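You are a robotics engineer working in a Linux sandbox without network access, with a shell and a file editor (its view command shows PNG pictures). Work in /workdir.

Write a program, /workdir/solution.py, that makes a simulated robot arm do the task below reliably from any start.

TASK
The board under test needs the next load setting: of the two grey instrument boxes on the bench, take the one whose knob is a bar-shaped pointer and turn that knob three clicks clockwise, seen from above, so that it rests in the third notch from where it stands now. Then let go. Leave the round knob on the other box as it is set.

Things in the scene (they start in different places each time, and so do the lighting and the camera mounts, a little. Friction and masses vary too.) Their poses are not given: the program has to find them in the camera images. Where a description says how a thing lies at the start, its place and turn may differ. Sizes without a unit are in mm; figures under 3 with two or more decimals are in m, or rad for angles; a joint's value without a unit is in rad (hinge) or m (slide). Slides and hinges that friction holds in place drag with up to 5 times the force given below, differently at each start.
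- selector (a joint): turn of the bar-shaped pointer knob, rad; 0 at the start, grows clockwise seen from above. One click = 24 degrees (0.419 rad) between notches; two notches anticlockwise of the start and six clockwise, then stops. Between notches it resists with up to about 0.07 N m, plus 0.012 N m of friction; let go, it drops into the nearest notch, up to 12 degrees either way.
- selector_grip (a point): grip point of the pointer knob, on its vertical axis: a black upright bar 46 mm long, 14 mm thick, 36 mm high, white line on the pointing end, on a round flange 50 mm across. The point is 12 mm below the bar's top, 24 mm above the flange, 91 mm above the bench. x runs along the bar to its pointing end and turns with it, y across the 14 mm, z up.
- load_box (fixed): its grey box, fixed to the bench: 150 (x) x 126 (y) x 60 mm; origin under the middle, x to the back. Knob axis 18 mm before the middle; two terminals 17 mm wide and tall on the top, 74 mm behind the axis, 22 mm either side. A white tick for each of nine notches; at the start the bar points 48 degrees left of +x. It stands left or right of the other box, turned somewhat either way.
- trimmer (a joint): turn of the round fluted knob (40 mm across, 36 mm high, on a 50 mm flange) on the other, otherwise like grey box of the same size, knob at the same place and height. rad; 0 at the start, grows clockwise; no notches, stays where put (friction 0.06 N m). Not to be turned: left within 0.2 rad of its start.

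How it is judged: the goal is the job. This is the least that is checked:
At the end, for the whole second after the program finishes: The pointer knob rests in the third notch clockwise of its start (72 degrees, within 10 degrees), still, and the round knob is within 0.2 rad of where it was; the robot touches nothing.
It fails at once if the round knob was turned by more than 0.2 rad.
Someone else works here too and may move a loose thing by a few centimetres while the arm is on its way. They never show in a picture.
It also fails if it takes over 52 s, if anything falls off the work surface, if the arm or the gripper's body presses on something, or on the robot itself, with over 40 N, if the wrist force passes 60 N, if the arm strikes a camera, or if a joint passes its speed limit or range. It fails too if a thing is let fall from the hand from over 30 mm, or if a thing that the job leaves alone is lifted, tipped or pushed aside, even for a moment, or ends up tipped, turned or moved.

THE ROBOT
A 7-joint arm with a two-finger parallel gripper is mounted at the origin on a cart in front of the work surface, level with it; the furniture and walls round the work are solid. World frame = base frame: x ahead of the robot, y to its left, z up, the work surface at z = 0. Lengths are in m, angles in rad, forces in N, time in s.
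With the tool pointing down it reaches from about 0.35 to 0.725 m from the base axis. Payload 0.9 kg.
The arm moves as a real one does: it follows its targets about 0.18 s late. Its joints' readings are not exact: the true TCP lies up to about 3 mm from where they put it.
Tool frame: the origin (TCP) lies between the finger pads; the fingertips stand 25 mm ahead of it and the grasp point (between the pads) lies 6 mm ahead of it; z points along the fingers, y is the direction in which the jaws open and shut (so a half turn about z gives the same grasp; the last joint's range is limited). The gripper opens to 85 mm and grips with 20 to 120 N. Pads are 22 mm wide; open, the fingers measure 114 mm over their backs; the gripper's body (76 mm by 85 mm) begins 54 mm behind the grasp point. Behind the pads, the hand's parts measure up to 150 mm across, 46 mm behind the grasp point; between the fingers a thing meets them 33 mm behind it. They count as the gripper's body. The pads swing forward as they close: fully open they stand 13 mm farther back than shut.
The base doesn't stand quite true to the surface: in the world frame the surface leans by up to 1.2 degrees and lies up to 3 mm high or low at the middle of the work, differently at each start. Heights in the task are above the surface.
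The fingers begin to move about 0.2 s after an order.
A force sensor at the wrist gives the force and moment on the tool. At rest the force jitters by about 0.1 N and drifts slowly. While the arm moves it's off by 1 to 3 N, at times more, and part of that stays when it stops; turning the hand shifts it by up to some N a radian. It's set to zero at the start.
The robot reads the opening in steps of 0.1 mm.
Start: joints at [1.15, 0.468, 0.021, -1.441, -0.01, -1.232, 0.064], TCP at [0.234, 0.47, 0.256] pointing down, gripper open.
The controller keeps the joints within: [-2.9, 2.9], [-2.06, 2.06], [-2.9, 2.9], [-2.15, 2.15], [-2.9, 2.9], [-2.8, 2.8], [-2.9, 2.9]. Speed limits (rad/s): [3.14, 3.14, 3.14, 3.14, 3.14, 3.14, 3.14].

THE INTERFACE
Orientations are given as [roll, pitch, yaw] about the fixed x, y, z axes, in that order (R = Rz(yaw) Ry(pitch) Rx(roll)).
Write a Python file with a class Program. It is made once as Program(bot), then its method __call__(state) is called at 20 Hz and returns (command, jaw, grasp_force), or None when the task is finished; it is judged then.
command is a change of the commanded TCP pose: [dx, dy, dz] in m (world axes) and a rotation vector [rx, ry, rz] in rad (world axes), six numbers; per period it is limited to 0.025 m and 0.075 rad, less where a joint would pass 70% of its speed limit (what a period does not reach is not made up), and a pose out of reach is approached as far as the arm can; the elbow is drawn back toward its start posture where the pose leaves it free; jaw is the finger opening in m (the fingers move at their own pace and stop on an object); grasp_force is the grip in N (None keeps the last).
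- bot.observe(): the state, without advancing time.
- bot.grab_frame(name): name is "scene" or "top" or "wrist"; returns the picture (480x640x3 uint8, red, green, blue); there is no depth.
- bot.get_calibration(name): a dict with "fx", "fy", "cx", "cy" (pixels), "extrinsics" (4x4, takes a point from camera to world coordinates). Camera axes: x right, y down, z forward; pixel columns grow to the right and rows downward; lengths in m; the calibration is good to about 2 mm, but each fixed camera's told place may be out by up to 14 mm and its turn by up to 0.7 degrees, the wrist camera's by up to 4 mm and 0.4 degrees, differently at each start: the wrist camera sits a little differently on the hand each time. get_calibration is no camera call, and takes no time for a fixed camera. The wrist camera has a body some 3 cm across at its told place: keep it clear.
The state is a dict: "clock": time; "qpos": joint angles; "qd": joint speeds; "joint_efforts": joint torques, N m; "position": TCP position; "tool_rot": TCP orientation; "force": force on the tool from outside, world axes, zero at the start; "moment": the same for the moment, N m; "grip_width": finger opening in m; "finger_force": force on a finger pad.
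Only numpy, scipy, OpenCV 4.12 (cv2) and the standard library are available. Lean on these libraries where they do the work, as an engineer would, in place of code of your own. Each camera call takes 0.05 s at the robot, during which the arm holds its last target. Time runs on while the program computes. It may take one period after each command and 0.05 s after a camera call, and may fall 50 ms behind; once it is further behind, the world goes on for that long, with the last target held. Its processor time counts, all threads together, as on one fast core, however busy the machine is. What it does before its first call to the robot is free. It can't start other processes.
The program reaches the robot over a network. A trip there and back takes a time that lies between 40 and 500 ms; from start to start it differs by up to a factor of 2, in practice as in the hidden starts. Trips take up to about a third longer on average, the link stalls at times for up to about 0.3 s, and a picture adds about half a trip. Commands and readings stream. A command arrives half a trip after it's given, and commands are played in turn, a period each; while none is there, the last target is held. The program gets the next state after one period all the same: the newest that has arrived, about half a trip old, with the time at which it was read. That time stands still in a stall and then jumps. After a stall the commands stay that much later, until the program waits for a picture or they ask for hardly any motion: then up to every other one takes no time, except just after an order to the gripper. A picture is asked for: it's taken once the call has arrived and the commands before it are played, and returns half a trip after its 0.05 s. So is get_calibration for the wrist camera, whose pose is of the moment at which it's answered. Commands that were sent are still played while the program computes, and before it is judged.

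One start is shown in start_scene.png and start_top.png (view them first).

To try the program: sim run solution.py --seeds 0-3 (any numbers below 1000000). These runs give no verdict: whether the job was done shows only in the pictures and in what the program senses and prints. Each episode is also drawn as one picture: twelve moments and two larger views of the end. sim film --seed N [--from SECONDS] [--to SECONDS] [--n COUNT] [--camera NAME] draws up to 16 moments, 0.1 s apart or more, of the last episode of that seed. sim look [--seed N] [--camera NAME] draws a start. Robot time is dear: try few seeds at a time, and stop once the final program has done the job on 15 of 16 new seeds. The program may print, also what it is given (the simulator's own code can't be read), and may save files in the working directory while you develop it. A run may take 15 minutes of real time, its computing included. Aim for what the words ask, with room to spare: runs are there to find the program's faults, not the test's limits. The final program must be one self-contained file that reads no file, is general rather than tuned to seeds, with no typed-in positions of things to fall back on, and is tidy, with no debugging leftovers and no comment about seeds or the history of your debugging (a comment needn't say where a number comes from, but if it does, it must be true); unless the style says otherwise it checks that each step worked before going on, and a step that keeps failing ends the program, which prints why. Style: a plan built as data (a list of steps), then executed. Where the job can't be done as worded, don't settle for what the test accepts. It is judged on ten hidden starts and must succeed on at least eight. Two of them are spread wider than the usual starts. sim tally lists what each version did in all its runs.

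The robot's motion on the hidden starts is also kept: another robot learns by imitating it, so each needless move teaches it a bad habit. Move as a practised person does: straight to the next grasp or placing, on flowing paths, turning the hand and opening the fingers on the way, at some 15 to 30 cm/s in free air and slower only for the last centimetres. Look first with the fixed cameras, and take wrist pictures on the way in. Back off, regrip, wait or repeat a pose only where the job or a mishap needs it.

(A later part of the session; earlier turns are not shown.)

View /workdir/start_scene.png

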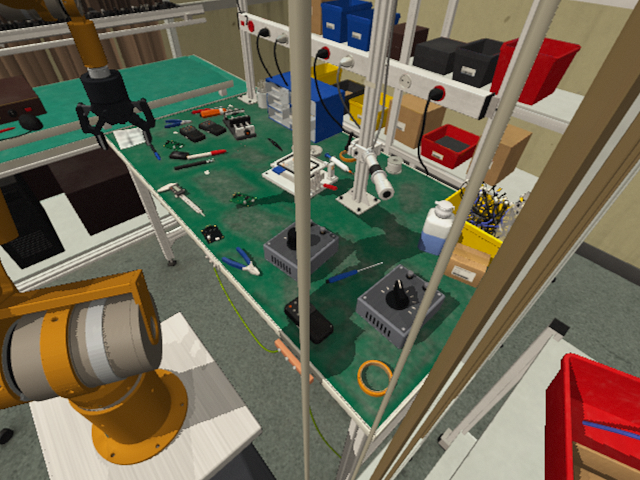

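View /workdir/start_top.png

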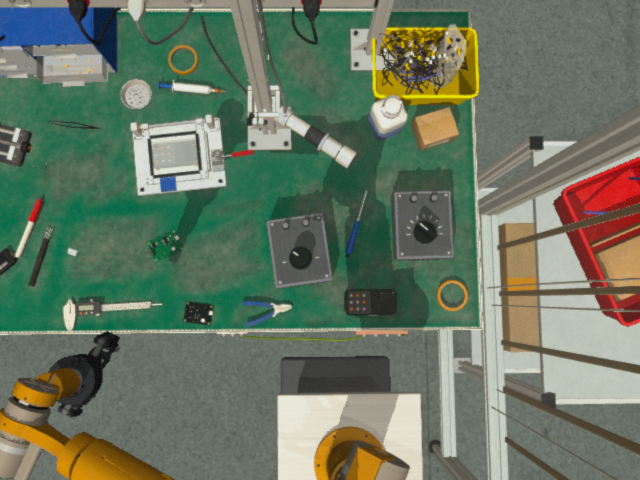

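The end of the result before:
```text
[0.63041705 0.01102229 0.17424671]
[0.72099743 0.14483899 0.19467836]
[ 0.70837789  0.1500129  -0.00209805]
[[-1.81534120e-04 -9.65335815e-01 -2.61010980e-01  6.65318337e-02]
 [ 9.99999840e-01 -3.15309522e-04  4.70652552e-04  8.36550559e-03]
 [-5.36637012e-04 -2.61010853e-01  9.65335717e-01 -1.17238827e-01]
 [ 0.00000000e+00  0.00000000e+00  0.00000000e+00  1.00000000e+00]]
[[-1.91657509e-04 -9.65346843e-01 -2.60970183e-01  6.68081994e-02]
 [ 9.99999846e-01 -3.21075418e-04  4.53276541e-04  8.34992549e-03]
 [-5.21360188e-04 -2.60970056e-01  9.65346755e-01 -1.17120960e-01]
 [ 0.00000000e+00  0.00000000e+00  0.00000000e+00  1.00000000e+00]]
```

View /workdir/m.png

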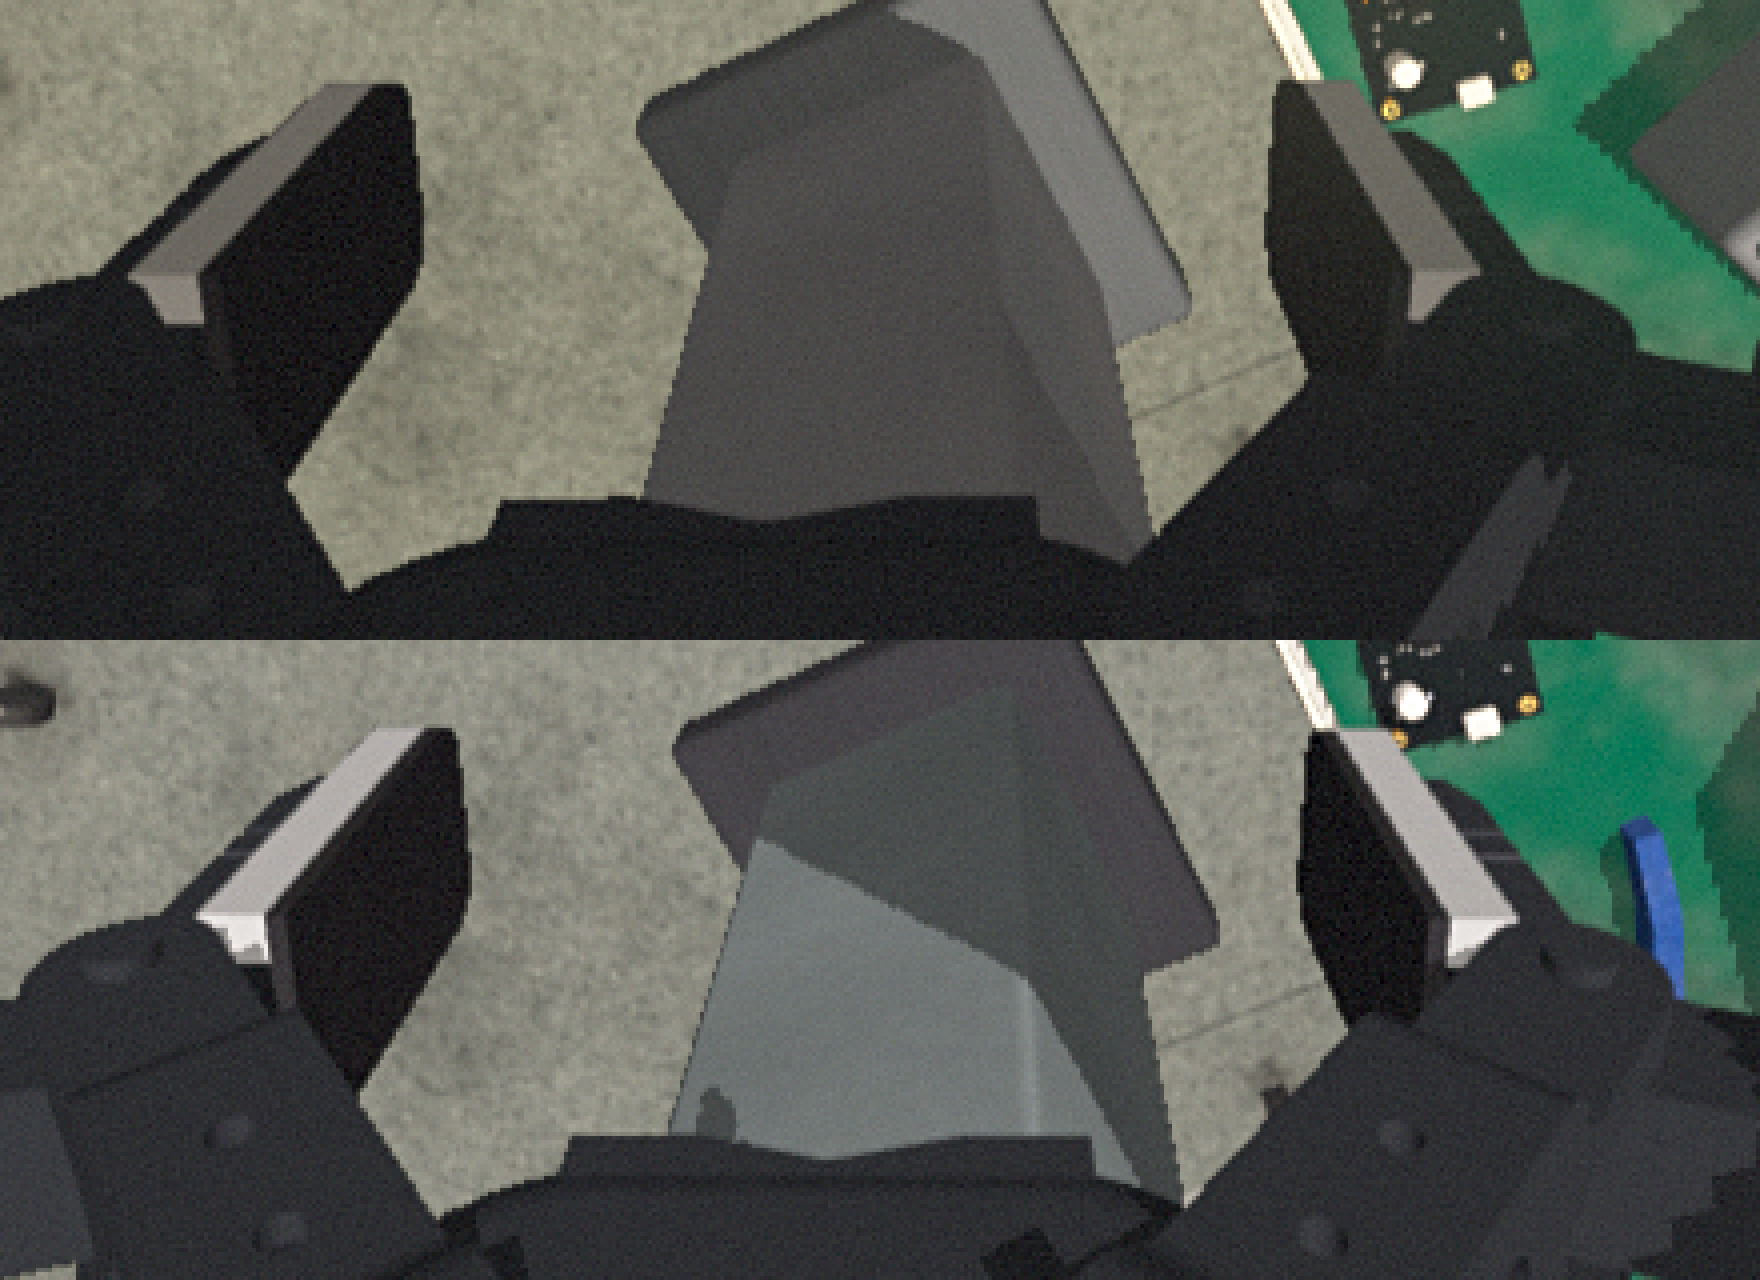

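```bash
cd /workdir; cat > vis.py <<'E'
import cv2
import numpy as np
from scipy import ndimage, optimize
from scipy.spatial.transform import Rotation

BOX_TOP = 0.060
CLICK = np.radians(24)
NOTCHES = CLICK * np.arange(4, -5, -1)
TICK_RADIUS = 0.036
TICKS = TICK_RADIUS * np.c_[np.cos(NOTCHES), np.sin(NOTCHES)]
SCREWS = np.array([[0.082, 0.052], [0.082, -0.052], [-0.046, 0.052], [-0.046, -0.052]])
PAD_HALF_WIDTH = 0.011
OPEN_TIP = 0.012

class StepFailed(Exception): pass

def turned(points, angle):
    c, s = np.cos(angle), np.sin(angle)
    return points @ np.array([[c, s], [-s, c]])

class View:
    def __init__(self, image, lens, pose):
        self.grey = cv2.cvtColor(image, cv2.COLOR_RGB2GRAY).astype(np.float32)
        self.focal = np.array([lens["fx"], lens["fy"]])
        self.centre = np.array([lens["cx"], lens["cy"]])
        self.pose = pose
    def project(self, points):
        local = (points - self.pose[:3, 3]) @ self.pose[:3, :3]
        return local[..., :2] / local[..., 2:] * self.focal + self.centre
    def sample(self, points):
        u, v = np.moveaxis(self.project(points), -1, 0)
        return ndimage.map_coordinates(self.grey, [v, u], order=1, mode="nearest")
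    def plan(self, middle, half_size, height, step):
        """The level plane at `height`, rows along x and columns along y, and its grid."""
        offsets = np.arange(-round(half_size / step), round(half_size / step) + 1) * step
        x, y = np.meshgrid(middle[0] + offsets, middle[1] + offsets, indexing="ij")
        grid = np.dstack([x, y, np.full_like(x, height)])
        pixels = self.project(grid).astype(np.float32)
        return cv2.remap(self.grey, pixels, None, cv2.INTER_LINEAR), grid

def disc(radius):
    size = 2 * round(radius) + 1
    return cv2.getStructuringElement(cv2.MORPH_ELLIPSE, (size, size))

def dark_discs(view, count=5):
    step = 0.003
    plan, grid = view.plan((0.55, 0.0), 0.5, BOX_TOP, step)
    plan = np.log(plan + 10)
    inner = disc(0.022 / step).astype(np.float32)
    inside = cv2.filter2D(plan, -1, inner / inner.sum())
    soft = cv2.blur(plan, (3, 3))
    ring = [np.roll(soft, np.rint(p / step).astype(int), (0, 1)) for p in (turned(np.array([0.044, 0]), a) for a in np.arange(12) * np.pi / 6)]
    contrast = np.sort(ring, axis=0)[2] - inside
    reach = np.hypot(grid[..., 0], grid[..., 1])
    peaks = (contrast == ndimage.maximum_filter(contrast, 21)) & (reach > 0.3) & (reach < 0.76)&(grid[...,0]>.25)
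    o=np.argsort(-contrast[peaks])[:count]
    return grid[peaks][o, :2], contrast[peaks][o]

def match_dial(view, near, slack, yaws, step):
    half = 0.100
    plan, grid = view.plan(near, half + slack, BOX_TOP, step)
    marks = cv2.morphologyEx(plan, cv2.MORPH_TOPHAT, disc(0.005 / step))
    marks = cv2.GaussianBlur(np.minimum(marks / (cv2.medianBlur(plan.astype(np.uint8), 15) + 10.0), 0.6).astype(np.float32), (0, 0), 0.0012 / step)
    n = round(half / step)
    best = (-1.0, None, None)
    for yaw in yaws:
        pattern = np.zeros((2 * n + 1, 2 * n + 1), np.float32)
        rows, cols = np.rint(turned(np.vstack([TICKS, SCREWS]), yaw) / step + n).astype(int).T
        pattern[rows, cols] = 1
        pattern = cv2.GaussianBlur(pattern, (0, 0), 0.002 / step)
        _, score, _, (col, row) = cv2.minMaxLoc(cv2.matchTemplate(marks, pattern, cv2.TM_CCOEFF_NORMED))
        if score > best[0]:
            best = (score, grid[row + n, col + n, :2], yaw)
    return best

def tick_contrast(view, xy, yaw):
    def level(a):
        p=xy+turned(TICKS,yaw+a); return view.sample(np.c_[p,np.full(9,BOX_TOP)])
    return level(0)/np.maximum(level(CLICK/2),level(-CLICK/2))

def pad_edges(opening):
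    """points + outward normals"""
    pts, out = [], []
    for side in (-1, 1):
        y = side * opening / 2
        for z in np.linspace(OPEN_TIP - 0.018, OPEN_TIP - 0.003, 12):
            pts += [(-PAD_HALF_WIDTH, y, z)]; out += [(-1, 0, 0)]
        for z in np.linspace(OPEN_TIP - 0.030, OPEN_TIP - 0.003, 12):
            pts += [(PAD_HALF_WIDTH, y+side*.00125, z)]; out += [(0, side, 0)]
        for x in np.linspace(-0.008, 0.008, 12):
            pts += [(x, y, OPEN_TIP)]; out += [(0, 0, 1)]
        for d in np.linspace(0.0, 0.001, 4):
            pts += [(PAD_HALF_WIDTH, y+side*d, OPEN_TIP)]; out += [(1, 0, 0)]
    return np.array(pts), np.array(out, float)
E
cat > t2.py <<'E'
from vis import *
import pickle,glob,time
ds=[pickle.load(open(f,'rb')) for f in sorted(glob.glob('data/p_*'))]
c=ds[1]['top_c']
for s in range(40):
    im=cv2.imread('lk/top_%d.png'%s)[...,::-1].copy()
    t=time.time();v=View(im,c,c['extrinsics']);cs,k=dark_discs(v)
    r=sorted([match_dial(v,p,.012,np.radians(np.arange(-75,76,3)),.002)+(kk,) for p,kk in zip(cs,k)],key=lambda a:-a[0])
    print(s,'%.2f'%(time.time()-t),k.round(2),' | '.join('%.2f %s %.0f k%.2f t%.2f'%(a[0],a[1].round(3),np.degrees(a[2]),a[3],np.median(tick_contrast(v,a[1],a[2]))) for a in r[:3]))
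d=ds[1];H=np.eye(4);H[:3,:3]=Rotation.from_euler('xyz',d['st']['tool_rot']).as_matrix();H[:3,3]=d['st']['position'];M=np.linalg.inv(H)@d['wrist_c']['extrinsics']
m=np.mean([cv2.imread('lk/wrist_%d.png'%i) for i in range(40)],0).astype('u1')
v=View(m,d['wrist_c'],M);big=cv2.resize(m,None,fx=4,fy=4)
for u in v.project(pad_edges(.0854)[0]): cv2.circle(big,tuple(np.int32(u*4+2)),2,(0,0,255),-1)
cv2.imwrite('m.png',big[1120:1760,320:2080])
E
python3 t2.py
```

View /workdir/m.png

```text
0 2.04 [0.78 0.77 0.57 0.49 0.4 ] 0.32 [0.511 0.154] -39 k0.77 t1.55 | 0.15 [ 0.299 -0.032] 39 k0.40 t1.01 | 0.14 [0.295 0.331] -69 k0.57 t0.86
1 1.94 [0.88 0.84 0.8  0.59 0.47] 0.48 [ 0.534 -0.114] 39 k0.88 t1.56 | 0.18 [0.428 0.252] 21 k0.84 t1.00 | 0.12 [ 0.334 -0.056] 0 k0.47 t1.03
2 1.99 [0.81 0.76 0.73 0.57 0.47] 0.28 [0.409 0.285] -3 k0.81 t1.68 | 0.14 [0.328 0.336] -45 k0.57 t0.74 | 0.14 [ 0.366 -0.114] 54 k0.47 t1.01
3 1.91 [0.72 0.58 0.43 0.41 0.37] 0.33 [ 0.531 -0.123] 6 k0.43 t1.76 | 0.14 [ 0.453 -0.497] -45 k0.72 t0.91 | 0.14 [0.331 0.331] -45 k0.58 t0.97
4 2.02 [1.05 0.78 0.71 0.66 0.4 ] 0.20 [0.468 0.221] -15 k0.71 t1.45 | 0.12 [0.273 0.347] -69 k0.66 t0.93 | 0.10 [ 0.418 -0.503] -33 k1.05 t0.97
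5 2.06 [1.05 0.64 0.62 0.58 0.55] 0.33 [ 0.469 -0.047] -9 k0.58 t1.58 | 0.15 [ 0.414 -0.509] 72 k1.05 t1.00 | 0.12 [0.3   0.321] 75 k0.62 t1.00
6 1.98 [0.53 0.5  0.5  0.49 0.38] 0.25 [0.456 0.27 ] 9 k0.50 t1.42 | 0.14 [0.449 0.091] 39 k0.38 t1.01 | 0.13 [ 0.402 -0.51 ] -21 k0.49 t0.96
7 1.96 [0.88 0.64 0.6  0.49 0.48] 0.31 [ 0.463 -0.084] 9 k0.60 t1.67 | 0.12 [0.31  0.362] -75 k0.64 t0.92 | 0.11 [0.303 0.503] 72 k0.49 t0.98
8 1.89 [1.01 0.66 0.64 0.61 0.51] 0.29 [0.439 0.326] 6 k0.61 t1.50 | 0.13 [ 0.448 -0.134] -27 k0.64 t1.00 | 0.13 [ 0.416 -0.507] 72 k1.01 t0.96
9 1.98 [0.87 0.75 0.66 0.66 0.6 ] 0.29 [ 0.408 -0.133] 9 k0.75 t1.60 | 0.15 [0.257 0.497] 63 k0.66 t1.02 | 0.12 [0.463 0.189] 15 k0.66 t0.99
10 2.06 [0.64 0.57 0.51 0.46 0.45] 0.35 [0.449 0.306] 0 k0.57 t1.45 | 0.14 [ 0.43  -0.101] 0 k0.64 t1.01 | 0.13 [ 0.43  -0.453] -30 k0.51 t0.90
11 1.99 [0.9  0.82 0.78 0.54 0.49] 0.40 [0.426 0.227] -6 k0.78 t1.79 | 0.16 [ 0.409 -0.491] -24 k0.82 t0.99 | 0.16 [ 0.449 -0.198] -18 k0.90 t0.99
12 2.09 [0.75 0.74 0.69 0.46 0.44] 0.26 [ 0.508 -0.111] 6 k0.74 t1.41 | 0.15 [ 0.385 -0.51 ] 63 k0.75 t1.05 | 0.10 [ 0.476 -0.471] 75 k0.44 t0.92
13 1.93 [0.48 0.46 0.45 0.42 0.41] 0.36 [ 0.452 -0.117] -12 k0.45 t1.64 | 0.16 [0.504 0.239] -18 k0.48 t1.00 | 0.14 [ 0.478 -0.489] -57 k0.42 t0.92
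14 1.87 [0.83 0.68 0.61 0.54 0.52] 0.37 [ 0.518 -0.031] 18 k0.54 t1.94 | 0.16 [0.391 0.261] 27 k0.52 t1.00 | 0.15 [ 0.444 -0.49 ] -51 k0.83 t0.85
15 1.88 [0.77 0.48 0.44 0.42 0.42] 0.37 [0.497 0.175] -9 k0.42 t1.45 | 0.22 [0.716 0.171] -6 k0.44 t0.91 | 0.16 [ 0.408 -0.126] -24 k0.42 t1.01
16 2.06 [1.03 0.82 0.66 0.63 0.45] 0.24 [ 0.51  -0.146] 0 k0.82 t1.43 | 0.16 [0.25  0.493] 72 k0.45 t0.96 | 0.14 [ 0.452 -0.491] -48 k1.03 t1.00
17 1.74 [0.53 0.49 0.46 0.46 0.38] 0.33 [0.464 0.258] -3 k0.46 t1.76 | 0.14 [ 0.472 -0.486] 39 k0.49 t0.99 | 0.12 [ 0.471 -0.167] 21 k0.53 t0.99
18 2.17 [0.83 0.72 0.69 0.61 0.55] 0.37 [ 0.466 -0.039] -9 k0.69 t1.71 | 0.18 [0.296 0.406] -57 k0.55 t0.92 | 0.15 [ 0.449 -0.489] -30 k0.83 t1.00
19 2.05 [0.85 0.76 0.53 0.49 0.47] 0.36 [ 0.511 -0.087] -15 k0.76 t1.60 | 0.14 [ 0.416 -0.507] 72 k0.85 t0.91 | 0.12 [0.29  0.472] 72 k0.49 t0.96
20 2.01 [0.74 0.63 0.52 0.44 0.43] 0.26 [ 0.536 -0.174] 3 k0.43 t1.46 | 0.17 [0.46  0.269] 27 k0.74 t1.01 | 0.12 [0.303 0.363] -63 k0.63 t0.98
21 2.10 [0.75 0.68 0.52 0.51 0.49] 0.32 [0.413 0.224] -3 k0.52 t1.59 | 0.14 [ 0.486 -0.071] -39 k0.68 t0.99 | 0.11 [ 0.427 -0.319] 75 k0.49 t0.96
22 1.96 [1.03 0.75 0.66 0.62 0.46] 0.24 [ 0.456 -0.099] -15 k0.75 t1.44 | 0.12 [0.295 0.348] -66 k0.62 t0.97 | 0.12 [ 0.398 -0.499] -36 k1.03 t0.99
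23 1.98 [0.78 0.76 0.64 0.47 0.37] 0.35 [0.431 0.268] 0 k0.78 t1.64 | 0.19 [ 0.727 -0.223] -75 k0.47 t0.94 | 0.16 [ 0.508 -0.067] 6 k0.76 t0.97
24 2.20 [0.98 0.57 0.56 0.56 0.54] 0.27 [ 0.428 -0.103] -15 k0.56 t1.40 | 0.15 [0.458 0.141] -36 k0.56 t1.01 | 0.14 [ 0.461 -0.491] -57 k0.98 t0.95
25 2.03 [0.57 0.55 0.44 0.42 0.36] 0.29 [0.45  0.198] 0 k0.55 t1.70 | 0.18 [ 0.729 -0.23 ] -27 k0.42 t0.93 | 0.14 [ 0.73  -0.153] -39 k0.36 t0.97
26 2.02 [0.56 0.54 0.5  0.45 0.41] 0.32 [0.561 0.102] 6 k0.54 t1.59 | 0.16 [ 0.415 -0.084] -21 k0.45 t1.00 | 0.16 [0.32  0.347] -48 k0.56 t0.92
27 2.10 [0.87 0.86 0.6  0.56 0.51] 0.31 [ 0.501 -0.078] 9 k0.87 t1.59 | 0.20 [ 0.344 -0.507] 72 k0.51 t0.96 | 0.15 [ 0.442 -0.458] -51 k0.56 t0.95
28 2.06 [0.86 0.71 0.65 0.58 0.45] 0.35 [0.486 0.27 ] -15 k0.65 t1.58 | 0.16 [ 0.554 -0.047] 48 k0.71 t1.00 | 0.14 [ 0.417 -0.513] 72 k0.86 t0.94
29 2.11 [0.84 0.8  0.73 0.6  0.44] 0.44 [0.418 0.293] 18 k0.73 t1.54 | 0.20 [ 0.466 -0.117] 3 k0.80 t1.00 | 0.13 [ 0.655 -0.411] 30 k0.44 t1.01
30 1.93 [0.86 0.75 0.6  0.51 0.48] 0.32 [0.477 0.091] 12 k0.60 t1.85 | 0.15 [ 0.451 -0.161] 54 k0.75 t1.00 | 0.14 [ 0.445 -0.491] -48 k0.86 t0.90
31 2.13 [0.86 0.86 0.65 0.57 0.53] 0.25 [ 0.518 -0.125] 18 k0.86 t1.35 | 0.13 [ 0.454 -0.451] -57 k0.53 t0.82 | 0.12 [0.508 0.189] -69 k0.65 t0.99
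32 2.03 [1.09 0.86 0.77 0.67 0.55] 0.20 [ 0.525 -0.003] 12 k0.86 t1.33 | 0.15 [ 0.397 -0.513] 63 k1.09 t0.77 | 0.10 [0.302 0.36 ] -63 k0.67 t1.01
33 1.95 [1.19 0.99 0.83 0.6  0.48] 0.29 [ 0.517 -0.222] -3 k1.19 t1.48 | 0.16 [ 0.445 -0.483] -66 k0.83 t0.81 | 0.11 [0.295 0.326] -3 k0.60 t0.96
34 1.67 [0.58 0.56 0.5  0.42 0.35] 0.32 [0.492 0.126] 9 k0.56 t1.45 | 0.17 [ 0.451 -0.081] 15 k0.58 t0.99 | 0.13 [ 0.466 -0.493] -42 k0.50 t0.93
35 1.76 [0.68 0.55 0.54 0.44 0.33] 0.25 [ 0.454 -0.189] 12 k0.54 t1.56 | 0.15 [0.3   0.347] -75 k0.44 t0.90 | 0.13 [ 0.317 -0.047] 54 k0.33 t0.99
36 1.74 [0.71 0.71 0.56 0.49 0.41] 0.26 [0.489 0.086] 0 k0.71 t1.44 | 0.13 [ 0.456 -0.168] 0 k0.71 t1.00 | 0.12 [0.289 0.309] 75 k0.49 t1.05
37 1.82 [0.99 0.73 0.67 0.63 0.55] 0.23 [ 0.465 -0.073] 27 k0.67 t1.70 | 0.11 [0.301 0.321] 75 k0.63 t0.98 | 0.11 [ 0.406 -0.511] -42 k0.99 t0.99
38 1.92 [0.65 0.63 0.58 0.54 0.46] 0.26 [0.48  0.108] -21 k0.63 t1.59 | 0.17 [0.701 0.166] -6 k0.46 t0.77 | 0.13 [ 0.492 -0.18 ] 9 k0.65 t1.00
39 1.75 [0.89 0.69 0.68 0.53 0.46] 0.30 [ 0.528 -0.117] -6 k0.69 t1.55 | 0.13 [ 0.491 -0.491] -66 k0.89 t1.00 | 0.12 [0.398 0.153] -6 k0.53 t0.99
```

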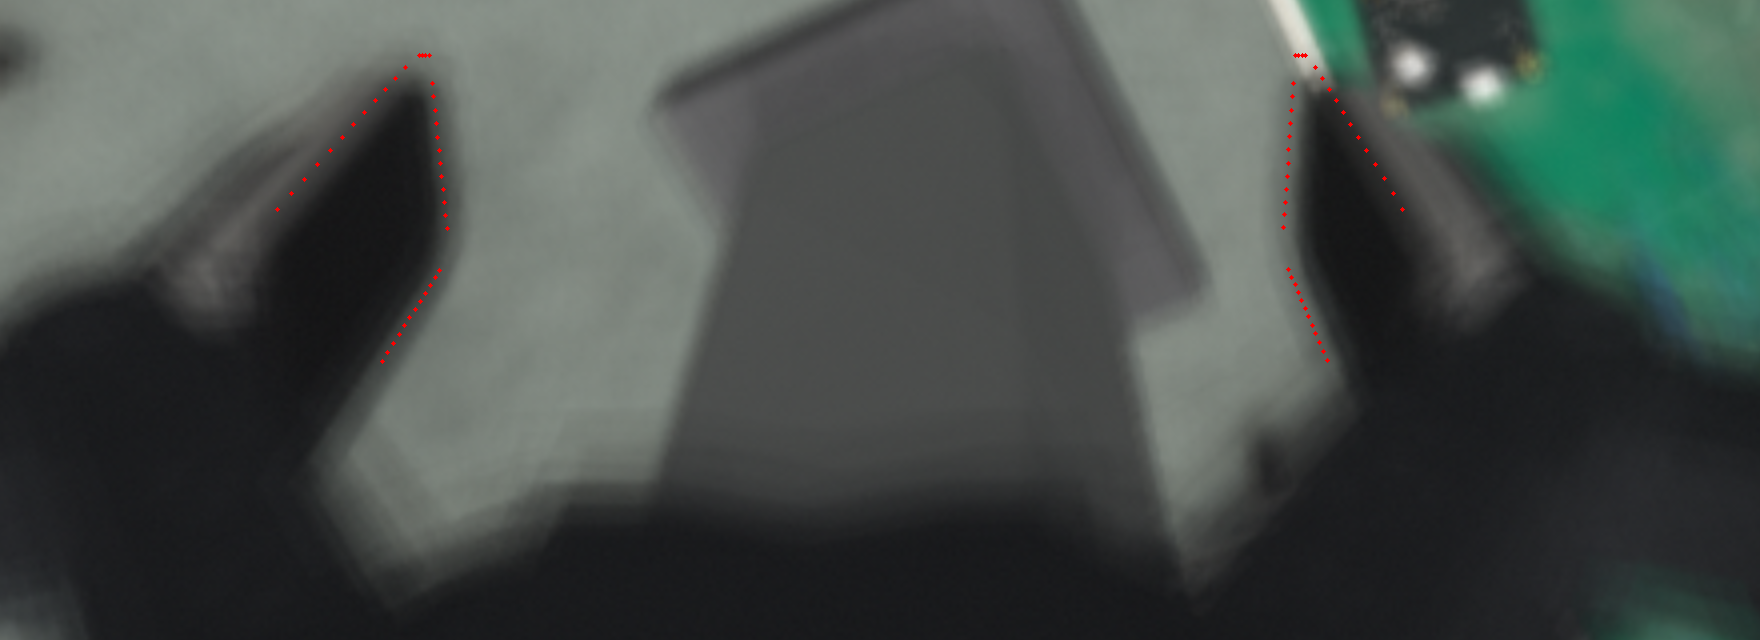

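```bash
cd /workdir; cat > solution.py <<'E'
"""Turn the bar-shaped pointer knob three clicks clockwise, then let go.

The top camera tells the two boxes apart by the nine ticks round the pointer
knob. One wrist picture on the way in places the knob relative to the fingers,
so that the hand turns about the knob's own axis. A last wrist picture shows
which notch the pointer rests in.
"""
from dataclasses import dataclass

import cv2
import numpy as np
from scipy import ndimage, optimize
from scipy.spatial.transform import Rotation

# The job.
CLICK = np.radians(24)
CLICKS_TO_TURN = 3

# The pointer box, in a frame on its top at the knob's axis, x to the back.
BOX_TOP = 0.060
BAR_TOP = 0.043
BAR_THICKNESS = 0.014
NOTCHES = CLICK * np.arange(4, -5, -1)      # bearings, in clockwise order
START_BEARING = np.radians(48)
TICK_RADIUS = 0.036
SCREWS = np.array([[0.082, 0.052], [0.082, -0.052], [-0.046, 0.052], [-0.046, -0.052]])

# The hand, in the tool frame.
PAD_HALF_WIDTH = 0.011
PAD_THICKNESS = 0.00125
OPEN_TIP = 0.012                            # fingertips ahead of the TCP, fully open

# The motion. Heights are those of the TCP above the box's top.
PERIOD = 0.05
LOOK_HEIGHT = 0.110
GRIP_HEIGHT = 0.041                         # fingertips 9 mm above the flange
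INNER_REACH = 0.39
TRAVEL_SPEED = 0.28
TURN_SPEED = 1.0
READY_JAW = 0.036
GRIP_FORCE = 20.0
FORCE_LIMIT = 35.0
ATTEMPTS = 3


class StepFailed(Exception):
    """A step's check did not pass."""


# ---------------------------------------------------------------- geometry

def polar(radius, angle):
    return np.stack([radius * np.cos(angle), radius * np.sin(angle)], axis=-1)


def turned(points, angle):
    c, s = np.cos(angle), np.sin(angle)
    return points @ np.array([[c, s], [-s, c]])


def lifted(points, height):
    return np.concatenate([points, np.full(points.shape[:-1] + (1,), height)], axis=-1)


def tool_pose(state):
    pose = np.eye(4)
    pose[:3, :3] = Rotation.from_euler("xyz", state["tool_rot"]).as_matrix()
    pose[:3, 3] = state["position"]
    return pose


def pointing_down(yaw):
    return Rotation.from_euler("xyz", [np.pi, 0.0, yaw])


def progress(duration, ramp):
    """Share of a move done after each period: smooth start, steady middle, smooth stop."""
    count = int(np.ceil(duration / PERIOD))
    time = (np.arange(count) + 0.5) * PERIOD
    speed = np.sin(np.pi / 2 * np.minimum(np.minimum(time, time[::-1]) / ramp, 1.0)) ** 2
    return np.cumsum(speed) / speed.sum()


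def bezier(controls, share):
    points = np.array(controls, float)
    while len(points) > 1:
        points = (1 - share) * points[:-1] + share * points[1:]
    return points[0]


# -------------------------------------------------------------- perception

class View:
    """A picture together with the camera that took it."""

    def __init__(self, image, lens, pose):
        self.grey = cv2.cvtColor(image, cv2.COLOR_RGB2GRAY).astype(np.float32)
        self.shade = np.log(self.grey + 10)     # differences do not depend on the lighting
        self.focal = np.array([lens["fx"], lens["fy"]])
        self.centre = np.array([lens["cx"], lens["cy"]])
        self.pose = pose

    def project(self, points):
        local = (points - self.pose[:3, 3]) @ self.pose[:3, :3]
        return local[..., :2] / local[..., 2:] * self.focal + self.centre

    def shade_at(self, pixels):
        return ndimage.map_coordinates(self.shade, [pixels[..., 1], pixels[..., 0]],
                                       order=1, mode="nearest")

    def plan(self, middle, cells, step):
        """Shade of the plane of the boxes' tops (rows along x), and each cell's x, y."""
        offsets = np.arange(-cells, cells + 1) * step
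        grid = middle + np.dstack(np.meshgrid(offsets, offsets, indexing="ij"))
        pixels = self.project(lifted(grid, BOX_TOP)).astype(np.float32)
        return cv2.remap(self.shade, pixels, None, cv2.INTER_LINEAR), grid


@dataclass
class Dial:
    """Pose of the pointer box's frame in the world."""
    origin: np.ndarray
    rotation: Rotation

    @property
    def yaw(self):
        return self.rotation.as_euler("xyz")[2]

    def to_world(self, points):
        return self.origin + points @ self.rotation.as_matrix().T

    def on_axis(self, height):
        return self.to_world(np.array([0.0, 0.0, height]))


def find_dark_discs(view, count=12):
    """Places within the arm's reach that look most like a black knob on a lighter plate."""
    step = 0.003
    plan, grid = view.plan(np.array([0.55, 0.0]), 170, step)
    disc = cv2.getStructuringElement(cv2.MORPH_ELLIPSE, (15, 15)).astype(np.float32)
    ring = np.rint(polar(0.045, np.arange(12) * np.pi / 6) / step).astype(int)
    soft = cv2.blur(plan, (3, 3))
    around = np.sort([np.roll(soft, shift, (0, 1)) for shift in ring], axis=0)[2]
    contrast = around - cv2.filter2D(plan, -1, disc / disc.sum())
    reach = np.linalg.norm(grid, axis=-1)
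    peaks = (contrast == ndimage.maximum_filter(contrast, 21)) & (reach > 0.32) & (reach < 0.76)
    return grid[peaks][np.argsort(-contrast[peaks])[:count]]


def match_dial(view, near, slack, yaws):
    """Best fit of the white ticks and screws near a place: (score from 0 to 1, dial)."""
    step = 0.001
    cells = round((slack + 0.105) / step)
    plan, grid = view.plan(near, cells, step)
    span = round(slack / step)
    shifted = np.lib.stride_tricks.sliding_window_view(plan, (2 * span + 1, 2 * span + 1))
    # Each mark, and two spots of bare plate beside it.
    ticks = [polar(TICK_RADIUS, NOTCHES + aside) for aside in (0, CLICK / 2, -CLICK / 2)]
    screws = [SCREWS - 0.009 * np.sign(SCREWS) * aside for aside in ([0, 0], [1, 0], [0, 1])]
    spots = np.concatenate([ticks, screws], axis=1)
    scores = []
    for yaw in yaws:
        index = np.rint(turned(spots, yaw) / step).astype(int) + cells - span
        mark, left, right = shifted[index[..., 0], index[..., 1]]
        scores.append(np.tanh((mark - np.maximum(left, right)) / 0.3).mean(axis=0))
    scores = np.array(scores)
    turn, row, col = np.unravel_index(scores.argmax(), scores.shape)
    place = grid[row + cells - span, col + cells - span]
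    return scores.max(), Dial(lifted(place, BOX_TOP), Rotation.from_euler("z", yaws[turn]))


def find_pointer_box(view):
    """The box with nine ticks; the one with the round knob has only two."""
    yaws = np.radians(np.arange(-80, 81, 2))
    matches = [match_dial(view, place, 0.012, yaws) for place in find_dark_discs(view)]
    score, dial = max(matches, key=lambda match: match[0], default=(0.0, None))
    if score < 0.55:
        raise StepFailed("no box with nine ticks round its knob is in sight")
    return dial


def find_white_spots(view):
    """Centres of small bright patches, in pixels."""
    kernel = cv2.getStructuringElement(cv2.MORPH_ELLIPSE, (15, 15))
    bright = cv2.morphologyEx(view.grey, cv2.MORPH_TOPHAT, kernel)
    plate = cv2.medianBlur(view.grey.astype(np.uint8), 21) + 10.0
    labels, count = ndimage.label(view.grey + 10 > 1.4 * plate, np.ones((3, 3)))
    centres = ndimage.center_of_mass(bright + 1e-3, labels, np.arange(1, count + 1))
    return np.reshape(centres, (-1, 2))[:, ::-1]


def refine_dial(view, rough):
    """Fit the box's full pose to the ticks and screws in a wrist picture."""
    yaws = rough.yaw + np.radians(np.arange(-6, 7, 1.5))
    score, dial = match_dial(view, rough.origin[:2], 0.045, yaws)
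    if score < 0.4:
        raise StepFailed("the wrist camera does not see the dial")
    marks = lifted(np.vstack([polar(TICK_RADIUS, NOTCHES), SCREWS]), 0.0)
    spots = find_white_spots(view)

    def dial_from(values):
        return Dial(values[:3], Rotation.from_euler("xyz", values[3:]))

    def misfit(values, seen, pixels):
        error = view.project(dial_from(values).to_world(marks[seen])) - pixels
        return np.r_[error.ravel(), values[3:5] / 0.04]     # the bench is nearly level

    values = np.r_[dial.origin, 0.0, 0.0, dial.yaw]
    for gate in (6.0, 3.0, 1.5):
        expected = view.project(dial_from(values).to_world(marks))
        gaps = np.linalg.norm(expected[:, None] - spots, axis=-1)
        seen = gaps.min(axis=1, initial=np.inf) < gate
        if seen.sum() < 7:
            raise StepFailed("too few of the dial's marks are in sight")
        pixels = spots[gaps[seen].argmin(axis=1)]
        values = optimize.least_squares(misfit, values, args=(seen, pixels),
                                        loss="soft_l1", f_scale=0.4, x_scale="jac").x
    if abs(values[2] - BOX_TOP) > 0.02:
        raise StepFailed("the dial is not at the height of a box's top")
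    return dial_from(values)


def read_pointer(view, dial):
    """Bearing on the box of the white line on top of the bar."""
    bearings = np.radians(np.arange(-110, 110.1, 0.5))
    along = np.linspace(0.006, 0.020, 15)
    lanes = np.array([np.c_[along, np.full_like(along, y)] for y in (0.0, 0.004, -0.004)])
    points = lifted(np.array([turned(lanes, bearing) for bearing in bearings]), BAR_TOP)
    shade = view.shade_at(view.project(dial.to_world(points)))
    contrast = (shade[:, 0] - shade[:, 1:].max(axis=1)).mean(axis=1)
    if contrast.max() < 0.5:
        raise StepFailed("the pointer's white line is not in sight")
    return bearings[contrast > 0.8 * contrast.max()].mean()


def nearest_notch(bearing):
    return int(np.abs(NOTCHES - bearing).argmin())


def pad_outline(opening):
    """Points on the edges of the open pads' black faces, and for each a way out of the black."""
    points, outward = [], []
    for side in (-1, 1):
        y, back = side * opening / 2, side * (opening / 2 + PAD_THICKNESS)
        x, z = PAD_HALF_WIDTH, OPEN_TIP
        edges = [((-x, y, z - 0.016), (-x, y, z - 0.004), (-1, 0, 0)),
                 ((x, back, z - 0.028), (x, back, z - 0.004), (1, 0, 0)),
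                 ((-0.7 * x, y, z), (0.7 * x, y, z), (0, 0, 1))]
        for first, last, way in edges:
            line = np.linspace(first, last, 16)
            points.append(line)
            outward.append([np.cross(np.cross(line[1] - line[0], way), line[1] - line[0])] * 16)
    return np.vstack(points), np.vstack(outward)


def correct_mount(view, opening):
    """Camera pose in the tool frame, shifted until the pads lie where the picture shows them."""
    points, outward = pad_outline(opening)
    pixels = view.project(points).reshape(-1, 16, 2)
    along = np.repeat(pixels[:, -1] - pixels[:, 0], 16, axis=0)
    normal = turned(along, np.pi / 2) / np.linalg.norm(along, axis=1, keepdims=True)
    away = view.project(points + 0.001 * outward / np.linalg.norm(outward, axis=1, keepdims=True))
    normal *= np.sign(np.sum(normal * (away - view.project(points)), axis=1, keepdims=True))

    def sharpness(shift, gap):
        edge = view.project(points - shift[..., None, :])
        rise = view.shade_at(edge + gap * normal) - view.shade_at(edge - gap * normal)
        return np.tanh(rise).mean(axis=-1)

    steps = np.arange(-0.006, 0.0061, 0.00075)
    shifts = np.stack(np.meshgrid(steps, steps, steps), axis=-1).reshape(-1, 3)
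    shift = shifts[sharpness(shifts, 2.0).argmax()]
    fit = optimize.minimize(lambda mm: -sharpness(mm / 1000, 1.0), shift * 1000, method="Nelder-Mead",
                            options={"initial_simplex": shift * 1000 + 0.5 * np.eye(4, 3), "xatol": 0.02})
    print('sharp', -fit.fun, fit.x)
    if -fit.fun < 0.3:
        raise StepFailed("the wrist camera does not see the finger pads")
    mount = view.pose.copy()
    mount[:3, 3] += fit.x / 1000
    return mount


# ----------------------------------------------------------------- program

class Program:
    def __init__(self, bot):
        self.bot = bot
        self.state = bot.observe()
        self.position = np.array(self.state["position"])    # commanded pose
        self.rotation = Rotation.from_euler("xyz", self.state["tool_rot"])
        self.jaw = self.state["grip_width"]
        self.lens = self.mount = None
        self.dial = None
        self.bearing = START_BEARING
        self.goal_notch = None
        self.sag = np.zeros(3)
        self.free_force = np.zeros(3)
        self.commands = self.execute()

    def __call__(self, state):
        self.state = state
        return next(self.commands, None)

    def execute(self):
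        preparation = [
            ("find the pointer box", self.find_box),
            ("calibrate the wrist camera", self.calibrate_wrist),
            ("travel to the knob", self.travel),
            ("locate the knob", self.locate_knob),
        ]
        attempt = [
            ("reach round the bar", self.descend),
            ("grip the bar", self.grip),
            ("turn the knob", self.turn),
            ("let go", self.let_go),
            ("check the notch", self.check_notch),
        ]
        for name, step in preparation + attempt:
            try:
                yield from step() or ()
                print(name, self.state['clock'])
            except StepFailed as reason:
                print(name, reason)
                return

    # Steps.

    def find_box(self):
        lens = self.bot.get_calibration("top")
        self.dial = find_pointer_box(View(self.bot.grab_frame("top"), lens, lens["extrinsics"]))

    def calibrate_wrist(self):
        self.lens = self.bot.get_calibration("wrist")
        told = np.linalg.inv(tool_pose(self.bot.observe())) @ self.lens["extrinsics"]
        view = View(self.bot.grab_frame("wrist"), self.lens, told)
        self.mount = correct_mount(view, self.state["grip_width"])

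    def travel(self):
        goal = self.dial.on_axis(LOOK_HEIGHT)
        middle = (self.position + goal) / 2
        reach = np.linalg.norm(middle[:2])
        middle[:2] *= 1 + 2 * max(INNER_REACH - reach, 0.0) / reach     # bow round the base
        self.jaw = READY_JAW
        duration = np.linalg.norm(goal - self.position) / TRAVEL_SPEED + 0.6
        yield from self.move([middle, goal], self.dial.yaw + self.bearing, duration, ramp=0.6)

    def locate_knob(self):
        yield from self.hold(0.2)
        self.look()
        self.goal_notch = nearest_notch(self.bearing) + CLICKS_TO_TURN

    def descend(self):
        self.sag = self.state["position"] - self.position
        goal = self.dial.on_axis(GRIP_HEIGHT) - self.sag
        above = self.dial.on_axis(GRIP_HEIGHT + 0.04) - self.sag
        yaw = self.dial.yaw + NOTCHES[nearest_notch(self.bearing)]
        yield from self.move([above, above, goal], yaw, 1.1, ramp=0.55)

    def grip(self):
        self.jaw = 0.0
        yield from self.wait_for(lambda state: state["finger_force"] > 5, "the fingers met nothing")
        if abs(self.state["grip_width"] - BAR_THICKNESS) > 0.004:
            raise StepFailed("the fingers are not flat on the bar")

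    def turn(self):
        yaw = self.dial.yaw + NOTCHES[self.goal_notch]
        angle = abs(self.goal_notch - nearest_notch(self.bearing)) * CLICK
        yield from self.move([self.position], yaw, angle / TURN_SPEED + 0.4, ramp=0.4)

    def let_go(self):
        self.jaw = READY_JAW
        yield from self.wait_for(lambda state: state["grip_width"] > BAR_THICKNESS + 0.006,
                                 "the fingers did not open")
        yield from self.move([self.dial.on_axis(LOOK_HEIGHT) - self.sag], None, 0.8, ramp=0.4)

    def check_notch(self):
        yield from self.hold(0.2)
        self.look()

    # Means.

    def look(self):
        image = self.bot.grab_frame("wrist")
        self.state = self.bot.observe()
        view = View(image, self.lens, tool_pose(self.state) @ self.mount)
        self.dial = refine_dial(view, self.dial)
        self.bearing = read_pointer(view, self.dial)

    def command(self, position, rotation):
        change = np.r_[position - self.position, (rotation * self.rotation.inv()).as_rotvec()]
        self.position, self.rotation = position, rotation
        return change, self.jaw, GRIP_FORCE

    def move(self, controls, yaw, duration, ramp):
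        curve, first = [self.position, *controls], self.rotation
        swing = np.zeros(3) if yaw is None else (pointing_down(yaw) * first.inv()).as_rotvec()
        for share in progress(duration, ramp):
            yield self.command(bezier(curve, share), Rotation.from_rotvec(share * swing) * first)

    def hold(self, duration):
        for _ in range(round(duration / PERIOD)):
            yield self.command(self.position, self.rotation)

    def wait_for(self, condition, complaint, patience=3.0):
        for _ in range(round(patience / PERIOD)):
            if condition(self.state):
                return
            yield self.command(self.position, self.rotation)
        raise StepFailed(complaint)
E
cat > t3.py <<'E'
from solution import *
import pickle,glob,time,io,contextlib
ds=[pickle.load(open(f,'rb')) for f in sorted(glob.glob('data/p_*'))]
c=ds[1]['top_c'];d=ds[1];M=np.linalg.inv(tool_pose(d['st']))@d['wrist_c']['extrinsics'];S=[]
for s in range(40):
    im=cv2.imread('lk/top_%d.png'%s)[...,::-1].copy()
    t=time.process_time();v=View(im,c,c['extrinsics']);cs=find_dark_discs(v)
    r=sorted([match_dial(v,p,.012,np.radians(np.arange(-80,81,2)))+(i,) for i,p in enumerate(cs)],key=lambda a:-a[0])
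    print(s,'%.2f'%(time.process_time()-t),' | '.join('%.2f %s %.0f #%d'%(a[0],a[1].origin[:2].round(3),np.degrees(a[1].yaw),a[2]) for a in r[:2]),end=' ')
    t=time.process_time()
    m=correct_mount(View(cv2.imread('lk/wrist_%d.png'%s)[...,::-1].copy(),d['wrist_c'],M),.0854);S.append(m[:3,3]-M[:3,3])
print(time.process_time()-t,np.mean(S,0)*1e3,np.std(S,0)*1e3)
E
python3 t3.py
```

```text
0 0.42 0.89 [0.512 0.153] -38 #1 | 0.41 [ 0.498 -0.141] 28 #0 sharp 0.8390406966209412 [ 1.1547853  -2.0125695   1.51034911]
1 0.30 0.88 [ 0.535 -0.114] 40 #0 | 0.40 [0.428 0.252] 22 #1 sharp 0.8035476803779602 [0.54570153 1.9645159  0.97888974]
2 0.29 0.83 [0.409 0.284] -2 #0 | 0.38 [ 0.48  -0.017] 8 #1 sharp 0.8786223530769348 [ 1.90544643 -1.19726609 -0.29172686]
3 0.33 0.90 [ 0.531 -0.124] 6 #3 | 0.40 [0.505 0.067] -16 #11 sharp 0.8404029011726379 [-1.27205614 -0.87318078  1.97417716]
4 0.32 0.84 [0.469 0.22 ] -14 #2 | 0.41 [ 0.454 -0.105] 14 #1 sharp 0.7872862219810486 [-1.77083689 -0.79160874 -2.70075881]
5 0.30 0.80 [ 0.469 -0.048] -8 #2 | 0.32 [0.48 0.24] -16 #3 sharp 0.8738243579864502 [-3.87568883 -1.64065792 -1.20186762]
6 0.30 0.83 [0.456 0.271] 10 #2 | 0.37 [ 0.425 -0.161] 4 #1 sharp 0.8752713799476624 [-0.85175857 -1.96988172  3.29670132]
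7 0.33 0.90 [ 0.463 -0.084] 8 #3 | 0.39 [0.422 0.156] -14 #6 sharp 0.8864205479621887 [-0.87661615  0.36549332  1.33426318]
8 0.33 0.84 [0.44  0.326] 6 #3 | 0.38 [ 0.447 -0.132] -26 #2 sharp 0.869513213634491 [-0.17406347  0.73161919  1.07800362]
9 0.32 0.89 [ 0.408 -0.133] 8 #2 | 0.33 [0.463 0.189] 14 #3 sharp 0.718183696269989 [-1.0221246  -2.29648567  1.23565015]
10 0.29 0.80 [0.45  0.306] 2 #1 | 0.34 [ 0.429 -0.1  ] 0 #0 sharp 0.8490502834320068 [ 1.28587596  1.75836669 -1.49928067]
11 0.30 0.94 [0.426 0.228] -8 #2 | 0.40 [ 0.45  -0.197] -18 #0 sharp 0.856028139591217 [ 2.11055836 -1.789618   -1.15317024]
12 0.30 0.73 [ 0.508 -0.112] 6 #0 | 0.39 [0.354 0.362] 6 #1 sharp 0.8764531016349792 [-2.32850455 -0.43840488  2.98215779]
13 0.31 0.92 [ 0.453 -0.117] -14 #1 | 0.40 [0.504 0.24 ] -18 #0 sharp 0.7646821141242981 [-0.91739138 -2.67156917  1.92447324]
14 0.32 0.95 [ 0.519 -0.031] 18 #3 | 0.44 [0.391 0.261] 26 #4 sharp 0.7560922503471375 [ 0.6931897  -1.65713106  1.00857815]
15 0.29 0.85 [0.497 0.175] -10 #2 | 0.39 [ 0.408 -0.126] -22 #3 sharp 0.7333498597145081 [-1.73234952  2.867333    2.69965031]
16 0.33 0.79 [ 0.51  -0.146] 0 #2 | 0.36 [0.452 0.216] 16 #3 sharp 0.7224881052970886 [9.83235489e-01 4.91871586e-04 2.29084146e+00]
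17 0.31 0.95 [0.464 0.258] -2 #2 | 0.44 [ 0.472 -0.166] 22 #1 sharp 0.8623757362365723 [-3.39963196  0.01188866  2.82942721]
18 0.32 0.86 [ 0.466 -0.039] -10 #3 | 0.32 [0.467 0.239] 6 #2 sharp 0.8386359214782715 [ 1.2029327  -1.26635443  2.94667614]
19 0.34 0.82 [ 0.51  -0.087] -14 #0 | 0.39 [0.357 0.31 ] 10 #2 sharp 0.7335569262504578 [-0.10766601  1.36797183  0.17179938]
20 0.30 0.69 [ 0.536 -0.174] 2 #5 | 0.33 [0.46  0.268] 28 #0 sharp 0.7601730823516846 [-1.21147177 -0.90497717  1.83021198]
21 0.30 0.81 [0.412 0.224] -4 #4 | 0.28 [ 0.486 -0.071] -38 #0 sharp 0.8713288307189941 [-2.24378245 -0.79620551  1.45425477]
22 0.30 0.79 [ 0.456 -0.099] -16 #1 | 0.32 [0.477 0.143] 22 #2 sharp 0.8760775923728943 [ 0.52873424 -1.23997827 -0.87144743]
23 0.32 0.88 [0.432 0.267] 2 #0 | 0.29 [ 0.752 -0.144] 66 #11 sharp 0.8504220843315125 [-0.15896109 -1.05197192  3.56495685]
24 0.35 0.86 [ 0.428 -0.104] -16 #3 | 0.42 [0.459 0.142] -36 #2 sharp 0.879686176776886 [-3.99351183  2.29869709 -0.94342941]
25 0.38 0.87 [0.45  0.198] 2 #1 | 0.31 [ 0.487 -0.128] 8 #0 sharp 0.8425756096839905 [0.79456246 1.6942911  0.73439643]
26 0.30 0.79 [0.561 0.101] 6 #0 | 0.40 [ 0.414 -0.084] -22 #3 sharp 0.8712813854217529 [1.90319136 0.1174985  1.46064003]
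27 0.28 0.83 [ 0.501 -0.079] 10 #0 | 0.33 [0.567 0.195] -22 #1 sharp 0.8683492541313171 [-1.18263344 -3.05983134 -1.04851832]
28 0.27 0.93 [0.487 0.27 ] -16 #2 | 0.42 [ 0.553 -0.046] 50 #0 sharp 0.8813732266426086 [-2.69912489  1.04742762 -1.28197603]
29 0.30 0.89 [0.419 0.293] 20 #2 | 0.38 [ 0.465 -0.118] 4 #0 sharp 0.8608415126800537 [ 1.21815231 -1.12369844  2.24798411]
30 0.29 0.90 [0.478 0.091] 12 #2 | 0.28 [ 0.466 -0.183] -6 #1 sharp 0.8529770970344543 [ 1.26267376 -0.84188989 -1.10074385]
31 0.47 0.74 [ 0.518 -0.126] 20 #0 | 0.34 [0.526 0.194] -4 #2 sharp 0.8667712211608887 [-3.09252027 -3.46491504  0.81657707]
32 0.29 0.75 [ 0.526 -0.004] 12 #0 | 0.38 [0.403 0.25 ] -12 #2 sharp 0.8694028854370117 [-1.50293732 -0.19970443  2.20899442]
33 0.27 0.80 [ 0.518 -0.222] -2 #0 | 0.32 [0.483 0.09 ] -26 #1 sharp 0.862859308719635 [-4.69087044 -0.78340307 -0.25151105]
34 0.27 0.84 [0.492 0.126] 8 #1 | 0.38 [ 0.451 -0.082] 16 #0 sharp 0.8772184252738953 [1.41238306 0.90243338 0.79341972]
35 0.27 0.86 [ 0.454 -0.189] 12 #2 | 0.38 [0.493 0.099] 14 #1 sharp 0.876413106918335 [ 1.45165295 -1.55493112 -2.03521175]
36 0.27 0.80 [0.489 0.085] 0 #2 | 0.35 [ 0.455 -0.168] -2 #1 sharp 0.8458482623100281 [-1.3549411  -2.20700805 -1.43857038]
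37 0.26 0.88 [ 0.466 -0.073] 28 #3 | 0.35 [0.538 0.166] -38 #2 sharp 0.8869077563285828 [ 0.07119146  0.30169058 -2.22525208]
38 0.29 0.90 [0.48  0.107] -22 #1 | 0.41 [ 0.491 -0.18 ] 10 #0 sharp 0.7586252093315125 [ 0.80175521 -1.41084099  1.50448083]
39 0.28 0.88 [ 0.527 -0.116] -6 #2 | 0.41 [0.397 0.152] -6 #4 sharp 0.8766586184501648 [-2.47137521 -2.4549934   0.44848109]
0.17902264700000003 [-0.59011989 -0.60673395  0.68206427] [1.79445923 1.50130391 1.66212272]
```

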